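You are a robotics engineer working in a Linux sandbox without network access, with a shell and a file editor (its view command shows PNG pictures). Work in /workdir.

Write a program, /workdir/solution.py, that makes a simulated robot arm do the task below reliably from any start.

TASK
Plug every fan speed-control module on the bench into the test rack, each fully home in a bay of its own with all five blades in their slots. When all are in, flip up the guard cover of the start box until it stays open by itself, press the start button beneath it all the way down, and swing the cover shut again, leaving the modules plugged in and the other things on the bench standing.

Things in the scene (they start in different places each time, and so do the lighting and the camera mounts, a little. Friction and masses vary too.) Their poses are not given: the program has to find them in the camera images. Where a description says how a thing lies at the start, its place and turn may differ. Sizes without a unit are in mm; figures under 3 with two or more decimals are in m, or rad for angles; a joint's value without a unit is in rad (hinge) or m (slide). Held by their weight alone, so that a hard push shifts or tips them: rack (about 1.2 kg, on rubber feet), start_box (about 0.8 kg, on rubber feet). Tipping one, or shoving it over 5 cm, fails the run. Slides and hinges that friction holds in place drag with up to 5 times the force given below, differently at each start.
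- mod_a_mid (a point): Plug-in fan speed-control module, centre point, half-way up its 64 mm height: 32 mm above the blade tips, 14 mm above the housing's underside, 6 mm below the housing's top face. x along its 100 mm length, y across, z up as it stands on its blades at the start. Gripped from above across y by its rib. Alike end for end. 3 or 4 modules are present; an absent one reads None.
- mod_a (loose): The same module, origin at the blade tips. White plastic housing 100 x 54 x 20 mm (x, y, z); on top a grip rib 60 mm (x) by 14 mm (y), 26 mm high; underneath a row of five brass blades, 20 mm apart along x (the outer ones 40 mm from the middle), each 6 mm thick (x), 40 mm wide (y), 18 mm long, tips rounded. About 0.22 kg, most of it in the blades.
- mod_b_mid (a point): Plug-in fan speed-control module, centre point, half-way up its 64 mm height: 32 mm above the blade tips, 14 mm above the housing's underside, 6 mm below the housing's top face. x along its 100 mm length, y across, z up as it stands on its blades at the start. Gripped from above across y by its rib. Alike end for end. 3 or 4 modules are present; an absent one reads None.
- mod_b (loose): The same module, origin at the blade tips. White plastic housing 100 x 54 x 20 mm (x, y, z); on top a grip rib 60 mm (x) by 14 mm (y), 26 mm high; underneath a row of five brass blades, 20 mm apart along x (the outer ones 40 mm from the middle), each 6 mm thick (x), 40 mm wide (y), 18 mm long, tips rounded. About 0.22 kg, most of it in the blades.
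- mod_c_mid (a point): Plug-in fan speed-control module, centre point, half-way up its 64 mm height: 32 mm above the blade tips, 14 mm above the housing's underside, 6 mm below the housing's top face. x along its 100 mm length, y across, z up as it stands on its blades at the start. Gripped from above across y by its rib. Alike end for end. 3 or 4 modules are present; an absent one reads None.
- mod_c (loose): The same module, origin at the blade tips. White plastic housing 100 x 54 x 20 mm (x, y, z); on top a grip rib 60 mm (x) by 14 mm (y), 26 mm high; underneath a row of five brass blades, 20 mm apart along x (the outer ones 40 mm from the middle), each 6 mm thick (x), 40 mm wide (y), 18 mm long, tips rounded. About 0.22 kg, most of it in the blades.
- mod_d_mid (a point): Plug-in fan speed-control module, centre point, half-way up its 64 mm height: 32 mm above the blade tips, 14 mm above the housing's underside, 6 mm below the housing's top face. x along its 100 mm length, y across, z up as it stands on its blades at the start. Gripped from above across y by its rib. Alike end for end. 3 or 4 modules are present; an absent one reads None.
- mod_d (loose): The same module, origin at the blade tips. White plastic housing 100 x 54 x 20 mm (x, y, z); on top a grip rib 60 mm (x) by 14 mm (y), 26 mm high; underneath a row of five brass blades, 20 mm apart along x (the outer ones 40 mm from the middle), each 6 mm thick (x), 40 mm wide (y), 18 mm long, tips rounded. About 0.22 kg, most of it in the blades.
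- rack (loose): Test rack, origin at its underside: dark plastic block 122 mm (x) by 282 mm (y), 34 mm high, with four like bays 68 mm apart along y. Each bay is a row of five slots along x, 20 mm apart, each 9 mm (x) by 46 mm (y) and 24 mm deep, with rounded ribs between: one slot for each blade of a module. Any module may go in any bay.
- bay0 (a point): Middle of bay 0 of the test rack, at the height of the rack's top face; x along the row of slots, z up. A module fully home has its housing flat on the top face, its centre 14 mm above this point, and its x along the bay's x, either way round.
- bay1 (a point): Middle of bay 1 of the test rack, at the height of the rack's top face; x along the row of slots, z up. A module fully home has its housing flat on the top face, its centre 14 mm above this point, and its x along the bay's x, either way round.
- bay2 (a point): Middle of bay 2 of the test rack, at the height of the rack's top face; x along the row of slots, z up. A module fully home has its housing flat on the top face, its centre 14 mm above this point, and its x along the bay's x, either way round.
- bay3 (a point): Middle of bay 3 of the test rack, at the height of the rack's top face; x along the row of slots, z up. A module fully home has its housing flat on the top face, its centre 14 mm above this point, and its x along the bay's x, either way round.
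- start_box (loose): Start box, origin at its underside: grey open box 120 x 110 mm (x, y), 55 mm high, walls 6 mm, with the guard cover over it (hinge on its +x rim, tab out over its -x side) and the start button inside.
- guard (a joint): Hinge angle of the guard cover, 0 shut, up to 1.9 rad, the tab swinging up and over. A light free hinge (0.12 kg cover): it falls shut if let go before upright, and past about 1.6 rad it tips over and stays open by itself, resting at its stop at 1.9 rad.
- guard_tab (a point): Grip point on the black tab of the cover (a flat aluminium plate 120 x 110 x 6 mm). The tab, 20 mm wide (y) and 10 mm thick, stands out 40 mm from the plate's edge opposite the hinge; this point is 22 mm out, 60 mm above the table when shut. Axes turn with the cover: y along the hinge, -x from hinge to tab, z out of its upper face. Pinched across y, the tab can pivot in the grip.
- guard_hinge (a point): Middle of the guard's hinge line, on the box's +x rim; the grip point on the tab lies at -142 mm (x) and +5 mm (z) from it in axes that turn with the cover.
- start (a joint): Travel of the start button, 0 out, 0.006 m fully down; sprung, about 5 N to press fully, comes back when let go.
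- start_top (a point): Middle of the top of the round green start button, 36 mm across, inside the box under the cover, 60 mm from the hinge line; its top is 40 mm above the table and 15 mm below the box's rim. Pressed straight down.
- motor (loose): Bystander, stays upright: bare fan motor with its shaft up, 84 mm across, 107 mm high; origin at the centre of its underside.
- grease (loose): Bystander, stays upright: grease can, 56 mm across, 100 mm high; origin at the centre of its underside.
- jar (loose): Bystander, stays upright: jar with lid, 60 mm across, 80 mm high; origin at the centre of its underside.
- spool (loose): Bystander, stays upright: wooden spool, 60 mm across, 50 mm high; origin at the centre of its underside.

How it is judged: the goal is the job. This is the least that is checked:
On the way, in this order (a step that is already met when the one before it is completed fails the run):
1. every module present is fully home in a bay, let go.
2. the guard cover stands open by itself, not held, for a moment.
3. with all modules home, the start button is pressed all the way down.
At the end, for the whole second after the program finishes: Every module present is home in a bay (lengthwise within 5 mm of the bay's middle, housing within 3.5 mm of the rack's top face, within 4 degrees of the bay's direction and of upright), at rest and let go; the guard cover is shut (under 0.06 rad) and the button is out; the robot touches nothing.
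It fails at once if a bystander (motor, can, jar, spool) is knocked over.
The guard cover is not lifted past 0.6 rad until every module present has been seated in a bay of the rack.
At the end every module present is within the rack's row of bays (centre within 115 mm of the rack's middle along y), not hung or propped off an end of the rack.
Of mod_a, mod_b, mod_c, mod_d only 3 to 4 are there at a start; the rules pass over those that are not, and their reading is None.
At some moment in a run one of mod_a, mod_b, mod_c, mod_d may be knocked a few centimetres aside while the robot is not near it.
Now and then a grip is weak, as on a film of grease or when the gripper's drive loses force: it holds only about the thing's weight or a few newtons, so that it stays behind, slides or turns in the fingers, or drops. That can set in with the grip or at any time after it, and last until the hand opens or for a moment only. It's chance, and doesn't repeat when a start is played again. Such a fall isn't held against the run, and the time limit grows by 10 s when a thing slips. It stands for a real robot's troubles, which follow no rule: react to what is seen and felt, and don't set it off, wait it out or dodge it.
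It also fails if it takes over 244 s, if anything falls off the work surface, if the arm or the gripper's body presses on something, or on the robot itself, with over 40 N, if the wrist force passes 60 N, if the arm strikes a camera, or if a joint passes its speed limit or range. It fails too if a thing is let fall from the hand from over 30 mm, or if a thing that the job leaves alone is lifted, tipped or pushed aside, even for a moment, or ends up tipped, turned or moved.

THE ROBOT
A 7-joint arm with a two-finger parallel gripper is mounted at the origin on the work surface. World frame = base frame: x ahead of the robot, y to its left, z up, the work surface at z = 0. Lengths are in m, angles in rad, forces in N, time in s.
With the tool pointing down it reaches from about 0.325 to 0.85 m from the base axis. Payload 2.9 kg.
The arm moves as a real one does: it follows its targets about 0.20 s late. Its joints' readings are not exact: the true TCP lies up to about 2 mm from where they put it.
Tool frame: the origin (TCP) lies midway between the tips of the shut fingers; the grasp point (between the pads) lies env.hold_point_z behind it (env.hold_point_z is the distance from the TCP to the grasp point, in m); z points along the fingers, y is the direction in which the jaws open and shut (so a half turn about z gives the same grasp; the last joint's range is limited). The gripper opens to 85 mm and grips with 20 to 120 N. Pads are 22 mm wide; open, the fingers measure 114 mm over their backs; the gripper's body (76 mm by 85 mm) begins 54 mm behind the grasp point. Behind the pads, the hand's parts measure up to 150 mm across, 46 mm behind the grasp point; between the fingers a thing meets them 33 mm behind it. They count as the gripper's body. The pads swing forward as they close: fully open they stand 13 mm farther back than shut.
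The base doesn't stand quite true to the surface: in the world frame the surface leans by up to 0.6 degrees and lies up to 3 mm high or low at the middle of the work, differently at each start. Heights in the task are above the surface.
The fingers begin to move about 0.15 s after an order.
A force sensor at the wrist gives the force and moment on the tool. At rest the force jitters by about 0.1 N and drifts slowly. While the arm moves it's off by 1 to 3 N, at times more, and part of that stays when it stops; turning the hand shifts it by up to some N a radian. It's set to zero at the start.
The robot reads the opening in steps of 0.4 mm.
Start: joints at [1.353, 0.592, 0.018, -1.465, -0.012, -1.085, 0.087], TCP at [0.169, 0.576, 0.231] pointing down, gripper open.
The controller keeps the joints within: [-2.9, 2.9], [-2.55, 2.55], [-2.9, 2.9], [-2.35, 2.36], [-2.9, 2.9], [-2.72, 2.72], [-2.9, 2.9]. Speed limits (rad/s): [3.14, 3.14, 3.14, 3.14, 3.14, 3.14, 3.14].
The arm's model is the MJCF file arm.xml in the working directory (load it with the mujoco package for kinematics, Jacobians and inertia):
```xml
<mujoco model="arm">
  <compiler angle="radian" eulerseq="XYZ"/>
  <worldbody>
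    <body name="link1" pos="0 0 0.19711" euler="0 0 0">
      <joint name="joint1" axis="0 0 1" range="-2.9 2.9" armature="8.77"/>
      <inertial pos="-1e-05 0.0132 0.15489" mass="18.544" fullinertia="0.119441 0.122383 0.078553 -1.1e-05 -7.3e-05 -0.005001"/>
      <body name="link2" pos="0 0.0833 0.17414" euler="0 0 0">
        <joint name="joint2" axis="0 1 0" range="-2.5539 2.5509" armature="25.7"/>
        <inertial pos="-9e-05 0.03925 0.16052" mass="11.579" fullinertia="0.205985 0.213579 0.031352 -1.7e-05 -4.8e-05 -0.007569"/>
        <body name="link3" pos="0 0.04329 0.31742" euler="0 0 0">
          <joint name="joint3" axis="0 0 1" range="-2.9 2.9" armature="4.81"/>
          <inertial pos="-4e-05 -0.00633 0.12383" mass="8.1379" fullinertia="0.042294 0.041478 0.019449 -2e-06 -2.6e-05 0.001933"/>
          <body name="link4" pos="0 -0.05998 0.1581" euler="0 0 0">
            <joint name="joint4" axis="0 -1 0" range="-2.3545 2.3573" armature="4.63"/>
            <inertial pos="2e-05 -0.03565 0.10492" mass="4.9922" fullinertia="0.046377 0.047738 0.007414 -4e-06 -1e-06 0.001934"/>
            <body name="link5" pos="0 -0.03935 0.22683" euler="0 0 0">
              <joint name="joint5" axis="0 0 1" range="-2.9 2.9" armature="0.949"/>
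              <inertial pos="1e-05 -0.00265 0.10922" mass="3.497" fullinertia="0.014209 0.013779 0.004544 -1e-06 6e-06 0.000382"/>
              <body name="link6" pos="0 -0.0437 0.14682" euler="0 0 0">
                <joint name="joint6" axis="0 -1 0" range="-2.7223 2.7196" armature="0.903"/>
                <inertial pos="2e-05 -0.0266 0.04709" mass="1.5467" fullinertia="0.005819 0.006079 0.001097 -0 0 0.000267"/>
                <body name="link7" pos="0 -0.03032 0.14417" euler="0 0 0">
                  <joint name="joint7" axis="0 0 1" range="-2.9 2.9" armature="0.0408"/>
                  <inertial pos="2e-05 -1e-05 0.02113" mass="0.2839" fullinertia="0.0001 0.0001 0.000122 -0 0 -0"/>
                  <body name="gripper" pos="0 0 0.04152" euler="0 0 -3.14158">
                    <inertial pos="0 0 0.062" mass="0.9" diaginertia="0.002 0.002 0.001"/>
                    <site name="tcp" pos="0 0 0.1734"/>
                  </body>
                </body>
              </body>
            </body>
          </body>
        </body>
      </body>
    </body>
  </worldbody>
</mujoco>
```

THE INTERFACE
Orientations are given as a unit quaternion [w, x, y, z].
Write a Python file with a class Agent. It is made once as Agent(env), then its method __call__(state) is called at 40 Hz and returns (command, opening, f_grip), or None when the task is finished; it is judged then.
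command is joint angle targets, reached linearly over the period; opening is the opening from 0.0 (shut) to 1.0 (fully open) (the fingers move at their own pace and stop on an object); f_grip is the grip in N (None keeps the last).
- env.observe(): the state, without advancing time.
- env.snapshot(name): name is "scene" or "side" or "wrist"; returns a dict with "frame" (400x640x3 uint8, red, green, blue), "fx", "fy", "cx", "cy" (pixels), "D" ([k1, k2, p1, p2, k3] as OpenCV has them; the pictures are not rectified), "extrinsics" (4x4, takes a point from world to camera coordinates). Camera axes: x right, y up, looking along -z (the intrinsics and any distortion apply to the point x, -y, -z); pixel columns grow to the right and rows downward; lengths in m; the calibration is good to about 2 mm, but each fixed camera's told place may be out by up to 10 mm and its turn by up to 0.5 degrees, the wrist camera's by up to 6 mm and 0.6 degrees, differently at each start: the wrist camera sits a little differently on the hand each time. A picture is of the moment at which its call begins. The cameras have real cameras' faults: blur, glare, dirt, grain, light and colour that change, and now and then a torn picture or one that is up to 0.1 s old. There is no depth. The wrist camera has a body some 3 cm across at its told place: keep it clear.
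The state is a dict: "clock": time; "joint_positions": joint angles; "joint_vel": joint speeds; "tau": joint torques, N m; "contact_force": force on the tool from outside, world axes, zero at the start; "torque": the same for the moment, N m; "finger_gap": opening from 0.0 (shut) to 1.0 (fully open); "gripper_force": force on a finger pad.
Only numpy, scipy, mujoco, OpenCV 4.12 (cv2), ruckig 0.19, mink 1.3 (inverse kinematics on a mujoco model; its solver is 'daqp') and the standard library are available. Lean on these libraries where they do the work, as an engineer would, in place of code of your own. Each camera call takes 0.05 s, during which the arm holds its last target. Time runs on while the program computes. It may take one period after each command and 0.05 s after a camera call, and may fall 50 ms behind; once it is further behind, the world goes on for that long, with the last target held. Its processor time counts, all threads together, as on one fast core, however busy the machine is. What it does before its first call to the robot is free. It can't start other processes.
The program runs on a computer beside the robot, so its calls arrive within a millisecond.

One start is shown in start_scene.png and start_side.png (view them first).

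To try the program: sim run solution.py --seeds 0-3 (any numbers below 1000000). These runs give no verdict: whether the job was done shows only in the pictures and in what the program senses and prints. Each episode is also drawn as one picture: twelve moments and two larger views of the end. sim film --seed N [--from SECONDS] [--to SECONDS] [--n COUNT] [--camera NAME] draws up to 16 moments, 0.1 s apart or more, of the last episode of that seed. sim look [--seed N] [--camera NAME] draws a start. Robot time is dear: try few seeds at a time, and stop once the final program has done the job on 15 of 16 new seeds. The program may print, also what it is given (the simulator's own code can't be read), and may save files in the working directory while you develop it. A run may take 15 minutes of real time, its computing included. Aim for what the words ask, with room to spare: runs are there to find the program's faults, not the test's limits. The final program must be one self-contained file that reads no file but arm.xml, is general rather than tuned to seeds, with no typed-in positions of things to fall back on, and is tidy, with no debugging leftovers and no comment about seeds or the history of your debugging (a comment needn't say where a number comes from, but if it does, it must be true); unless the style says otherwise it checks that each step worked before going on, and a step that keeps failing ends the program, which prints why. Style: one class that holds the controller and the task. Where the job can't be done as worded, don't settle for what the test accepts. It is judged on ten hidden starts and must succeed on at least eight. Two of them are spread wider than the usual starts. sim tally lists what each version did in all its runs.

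View /workdir/start_scene.png

View /workdir/start_side.png

```bash
cd /workdir; ls -la; sim --help; sim run --help; sim look --help; sim film --help; nproc; python -V
```

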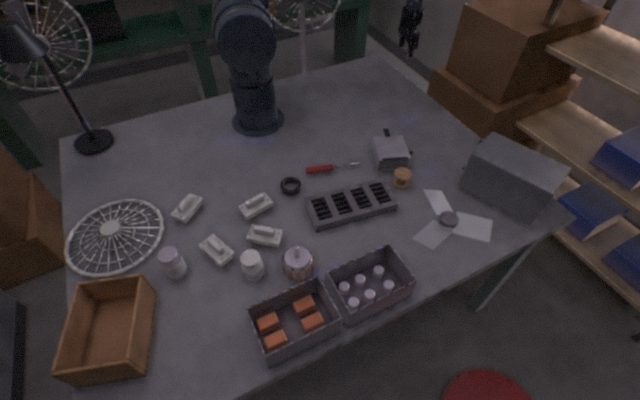

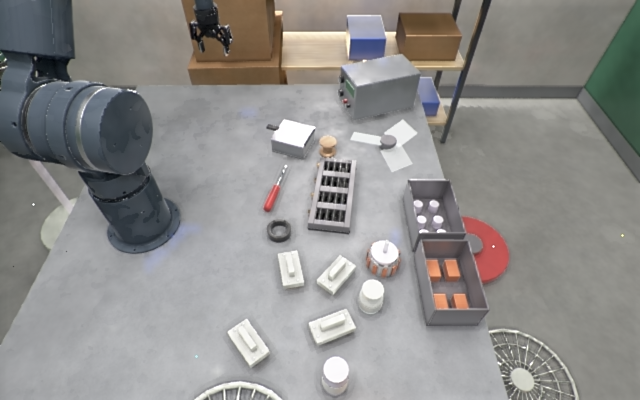

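```text
total 640
drwxr-xr-x  3 agent agent   4096 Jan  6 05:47 .
drwxr-xr-x 23 root  root    4096 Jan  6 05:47 ..
-rw-r--r--  1 agent agent   2439 Jan  1  1970 arm.xml
drwxr-xr-x  2 agent agent   4096 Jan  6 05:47 pics
-rw-r--r--  1 agent agent 354896 Jan  1  1970 start_scene.png
-rw-r--r--  1 agent agent 278870 Jan  1  1970 start_side.png
usage: sim [-h] {run,look,film,tally} ...

positional arguments:
  {run,look,film,tally}

options:
  -h, --help            show this help message and exit
usage: sim run [-h] [--seeds SEEDS] [--film] program

positional arguments:
  program

options:
  -h, --help     show this help message and exit
  --seeds SEEDS
  --film
usage: sim look [-h] [--seed SEED] [--camera CAMERA]

options:
  -h, --help       show this help message and exit
  --seed SEED
  --camera CAMERA
usage: sim film [-h] [--seed SEED] [--from START] [--to STOP] [--n N]
                [--camera CAMERA]

options:
  -h, --help       show this help message and exit
  --seed SEED
  --from START
  --to STOP
  --n N
  --camera CAMERA
4
Python 3.13.15
```

```bash
cd /workdir; for s in 1 2 3 4 5 6; do sim look --seed $s --camera side; sim look --seed $s --camera scene; done; sim look --seed 1 --camera wrist; ls pics; sim tally; pip list 2>/dev/null
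```

```text
picture: /workdir/pics/look_1.png
picture: /workdir/pics/look_2.png
picture: /workdir/pics/look_3.png
picture: /workdir/pics/look_4.png
picture: /workdir/pics/look_5.png
picture: /workdir/pics/look_6.png
picture: /workdir/pics/look_7.png
picture: /workdir/pics/look_8.png
picture: /workdir/pics/look_9.png
picture: /workdir/pics/look_10.png
picture: /workdir/pics/look_11.png
picture: /workdir/pics/look_12.png
picture: /workdir/pics/look_13.png
look_1.png
look_10.png
look_11.png
look_12.png
look_13.png
look_2.png
look_3.png
look_4.png
look_5.png
look_6.png
look_7.png
look_8.png
look_9.png
no runs yet
```

```bash
cd /workdir; mkdir -p dev; python -c "
import cv2,numpy as np
I=[cv2.imread(f'pics/look_{i}.png') for i in range(1,14)]
print([i.shape for i in I])
cv2.imwrite('dev/m1.png',np.vstack([np.hstack(I[0:6:2]),np.hstack(I[6:12:2])]))
cv2.imwrite('dev/m2.png',np.vstack([np.hstack(I[1:6:2]),np.hstack(I[7:12:2])]))
"
```

View /workdir/dev/m1.png

View /workdir/dev/m2.png

View /workdir/pics/look_13.png

```text
[(400, 640, 3), (400, 640, 3), (400, 640, 3), (400, 640, 3), (400, 640, 3), (400, 640, 3), (400, 640, 3), (400, 640, 3), (400, 640, 3), (400, 640, 3), (400, 640, 3), (400, 640, 3), (400, 640, 3)]
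```

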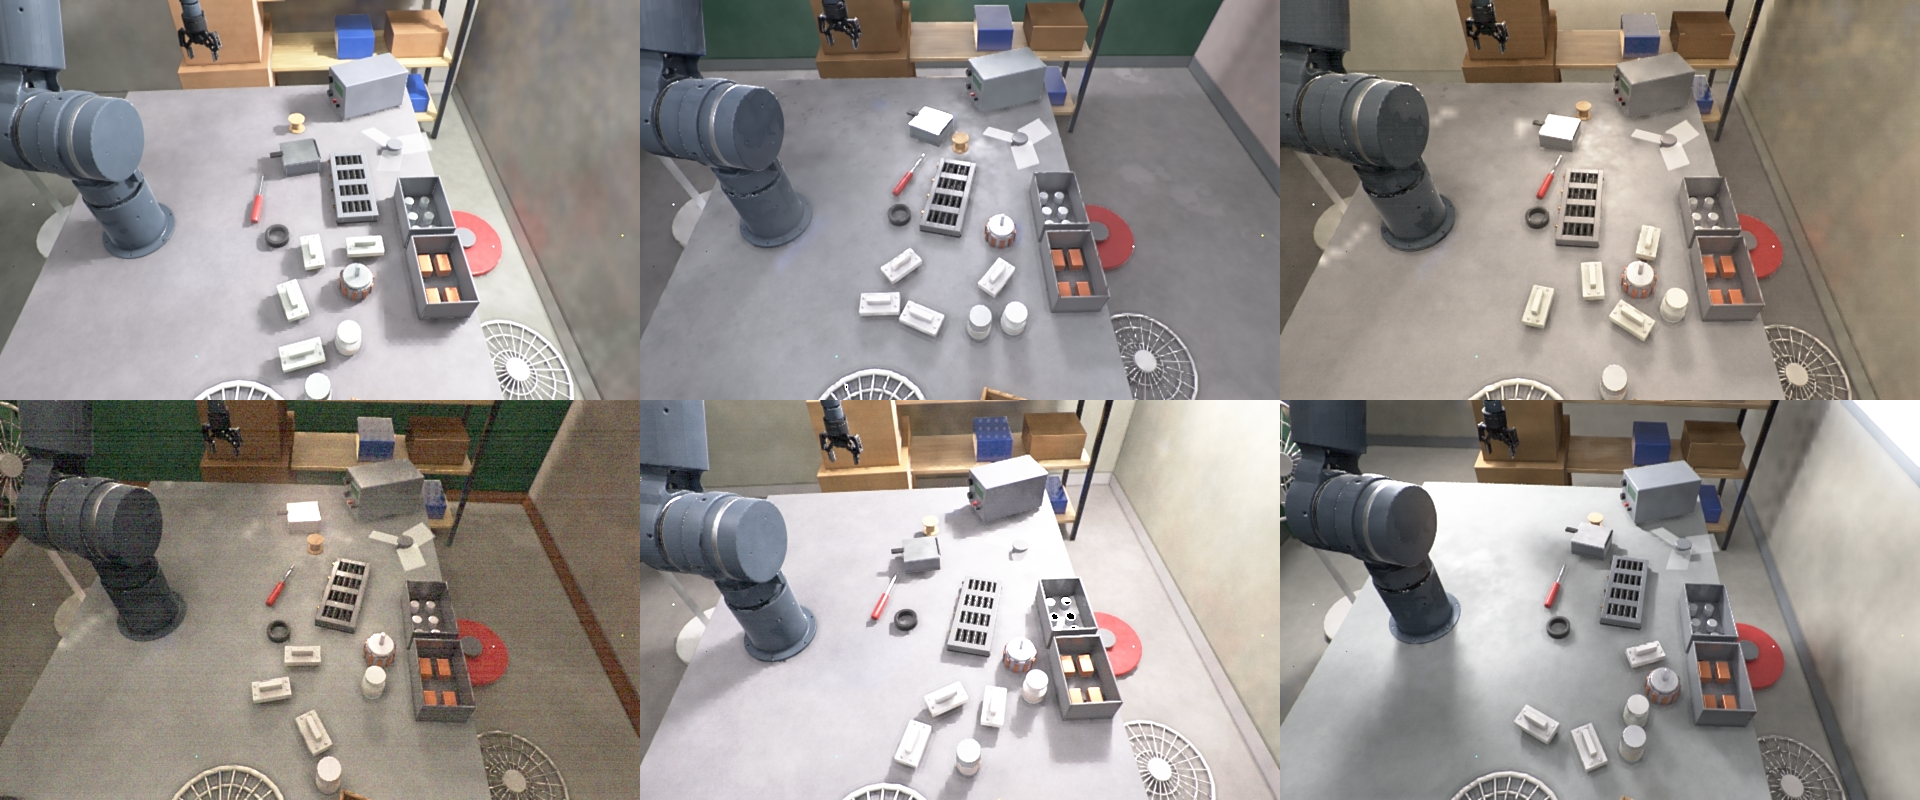

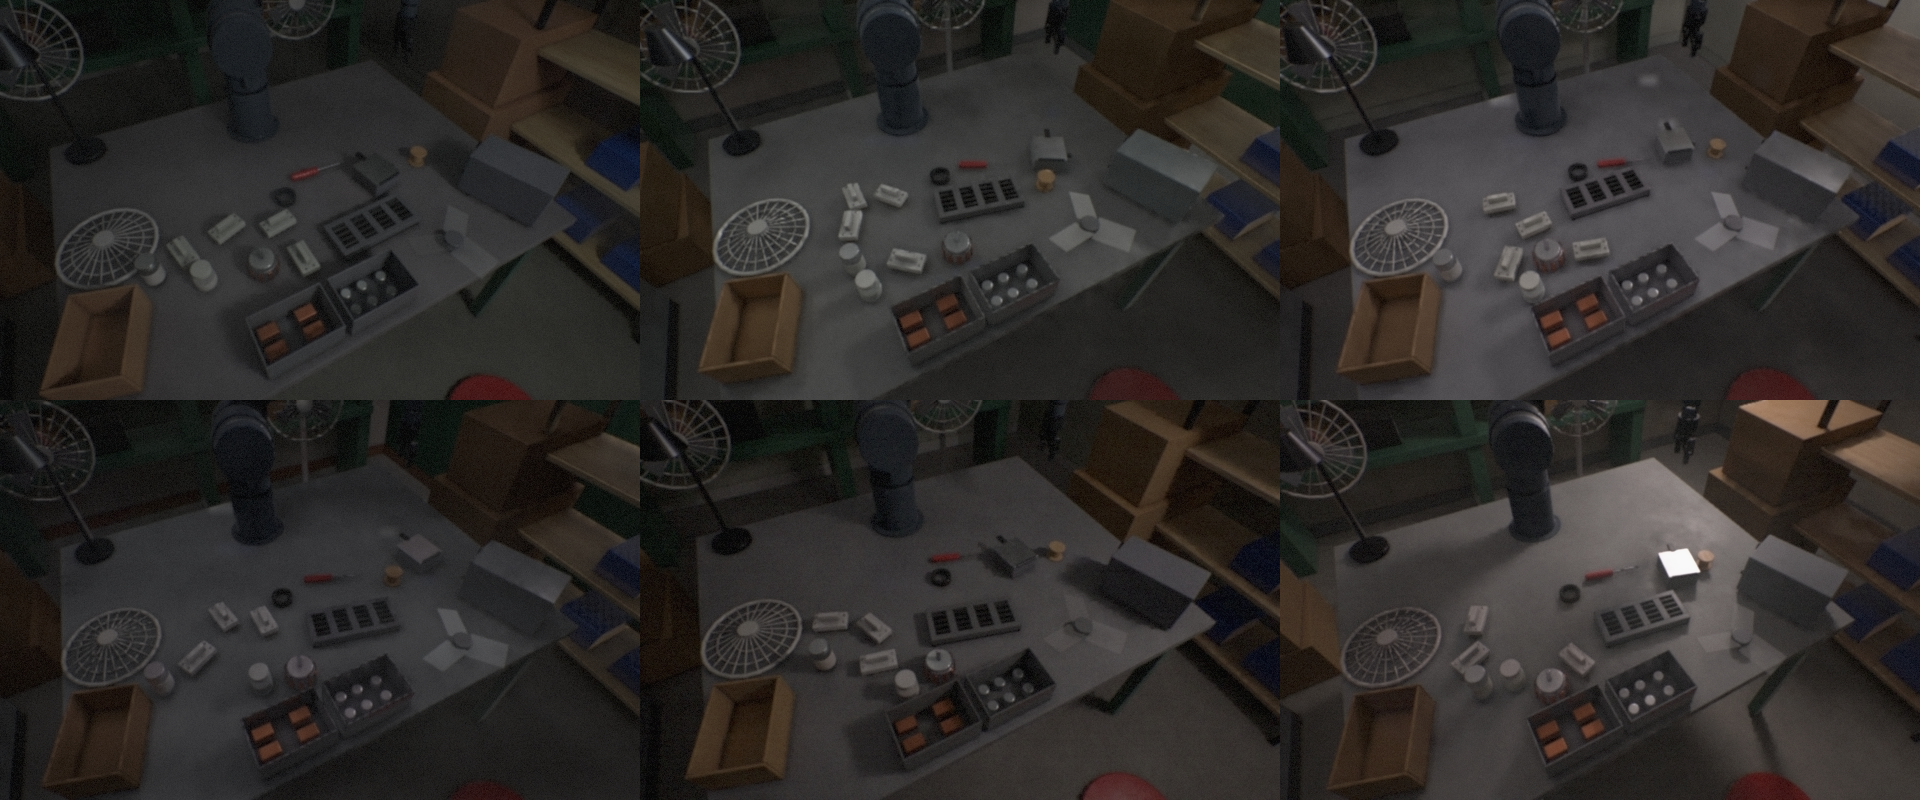

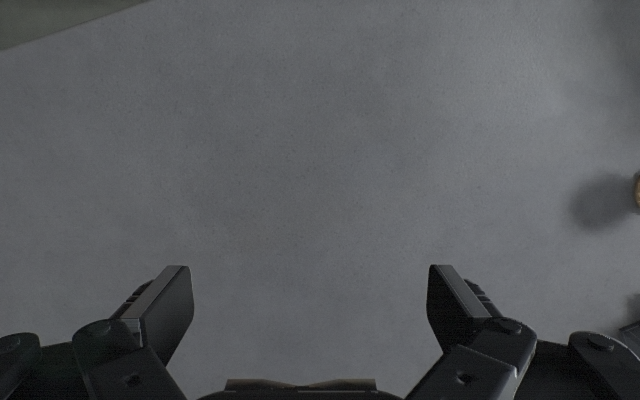

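```bash
cd /workdir; cat > dev/p0.py <<'E'
import numpy as np, mujoco, pickle
np.set_printoptions(precision=4,suppress=True)
class Agent:
    def __init__(s,env):
        s.env=env
        m=mujoco.MjModel.from_xml_path('arm.xml');d=mujoco.MjData(m)
        st=env.observe();print(st, env.hold_point_z,[a for a in dir(env) if not a.startswith('_')])
        d.qpos[:]=st['joint_positions'];mujoco.mj_kinematics(m,d)
        T=np.eye(4);T[:3,:3]=d.site_xmat[0].reshape(3,3);T[:3,3]=d.site_xpos[0];print(T)
        for n in ('scene','side','wrist'):
            c=env.snapshot(n);print(n,{k:v for k,v in c.items() if k not in('frame','extrinsics')});W=np.linalg.inv(c['extrinsics']);print(W)
        print(np.linalg.inv(T)@W)
    def __call__(s,st): return None
E
sim run dev/p0.py --seeds 1-2
```

```text
seed 1: ran (1.45 s)
  peaks (forces smoothed over 0.04 s; joint_speed as a share of its limit): {'wrist_N': 0.71, 'joint_speed': 0.0}
  printed:
    {'clock': 0.0, 'joint_positions': array([ 1.3527,  0.6021,  0.0201, -1.4715, -0.0104, -1.0849,  0.0872]), 'joint_vel': array([-0.0102, -0.0035, -0.0069,  0.0038, -0.0017,  0.001 ,  0.0004]), 'tau': array([ -0.767 , -81.8326,  -7.2931,  22.5082,  -1.7706,  -0.0429,
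             0.0246]), 'contact_force': array([0., 0., 0.]), 'torque': array([ 0.0047, -0.0107,  0.0032]), 'gripper_force': 0.0, 'finger_gap': 0.9985011709601873} 0.0187 ['Unreachable', 'hold_point_z', 'observe', 'snapshot']
    [[ 0.2799  0.96   -0.0055  0.1662]
     [ 0.9599 -0.2799 -0.016   0.5715]
     [-0.0169 -0.0008 -0.9999  0.2228]
     [ 0.      0.      0.      1.    ]]
    scene {'fx': 358.1666666666667, 'fy': 358.00000000000006, 'cx': 320.3333333333333, 'cy': 199.83333333333334, 'D': array([-0.028 ,  0.0185,  0.    ,  0.    ,  0.    ])}
    [[ 0.4744 -0.6553  0.5878  1.1945]
     [ 0.8803  0.3496 -0.3207 -0.333 ]
     [ 0.0046  0.6696  0.7427  0.8876]
     [ 0.      0.      0.      1.    ]]
    side {'fx': 388.57, 'fy': 388.52, 'cx': 314.81, 'cy': 204.15, 'D': array([-0.0498,  0.0519, -0.0003,  0.0008, -0.0152])}
    [[ 0.9991  0.0425  0.0017  0.5457]
     [-0.0316  0.7668 -0.6411 -0.7201]
     [-0.0285  0.6405  0.7674  0.9413]
     [ 0.      0.      0.      1.    ]]
    wrist {'fx': 391.36, 'fy': 390.91, 'cx': 322.73, 'cy': 199.64, 'D': array([-0.0546,  0.0603,  0.0001,  0.0009, -0.0196])}
    [[ 0.9601  0.2688  0.0772  0.1853]
     [-0.2797  0.9237  0.262   0.6367]
     [-0.0009 -0.2731  0.962   0.3643]
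     [ 0.      0.      0.      1.    ]]
    [[ 0.0003  0.9665  0.2568  0.0656]
     [ 1.     -0.0003  0.0001  0.    ]
     [ 0.0001  0.2568 -0.9665 -0.1427]
     [ 0.      0.      0.      1.    ]]
seed 2: ran (1.45 s)
  peaks (forces smoothed over 0.04 s; joint_speed as a share of its limit): {'wrist_N': 0.13, 'joint_speed': 0.0}
  printed:
    {'clock': 0.0, 'joint_positions': array([ 1.3526,  0.592 ,  0.02  , -1.4651, -0.0105, -1.0848,  0.0872]), 'joint_vel': array([-0.004 , -0.0003, -0.0028, -0.0002, -0.0003,  0.0003,  0.0003]), 'tau': array([  -0.0873, -127.0804,   -7.1011,   39.7138,   -1.7711,   -0.0279,
             -0.0043]), 'contact_force': array([0., 0., 0.]), 'torque': array([ 0.0012,  0.0062, -0.0034]), 'gripper_force': 0.0, 'finger_gap': 0.9985011709601873} 0.0187 ['Unreachable', 'hold_point_z', 'observe', 'snapshot']
    [[ 0.2801  0.96   -0.0019  0.1673]
     [ 0.96   -0.2801  0.0001  0.5762]
     [-0.0004 -0.0018 -1.      0.2309]
     [ 0.      0.      0.      1.    ]]
    scene {'fx': 358.1666666666667, 'fy': 358.00000000000006, 'cx': 320.3333333333333, 'cy': 199.83333333333334, 'D': array([-0.028 ,  0.0185,  0.    ,  0.    ,  0.    ])}
    [[ 0.4414 -0.6839  0.5809  1.199 ]
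     [ 0.8973  0.3396 -0.282  -0.3102]
     [-0.0043  0.6457  0.7636  0.9153]
     [ 0.      0.      0.      1.    ]]
    side {'fx': 388.57, 'fy': 388.52, 'cx': 314.81, 'cy': 204.15, 'D': array([-0.0498,  0.0519, -0.0003,  0.0008, -0.0152])}
    [[ 0.9997  0.0069 -0.0235  0.5336]
     [-0.0201  0.7775 -0.6286 -0.7209]
     [ 0.014   0.6289  0.7774  0.9579]
     [ 0.      0.      0.      1.    ]]
    wrist {'fx': 391.36, 'fy': 390.91, 'cx': 322.73, 'cy': 199.64, 'D': array([-0.0546,  0.0603,  0.0001,  0.0009, -0.0196])}
    [[ 0.96    0.27    0.0741  0.186 ]
     [-0.28    0.9276  0.2472  0.639 ]
     [-0.002  -0.2581  0.9661  0.3731]
     [ 0.      0.      0.      1.    ]]
    [[ 0.0001  0.9662  0.2577  0.0655]
     [ 1.     -0.0002  0.0002  0.0001]
     [ 0.0002  0.2577 -0.9662 -0.1422]
     [ 0.      0.      0.      1.    ]]
2 run
```

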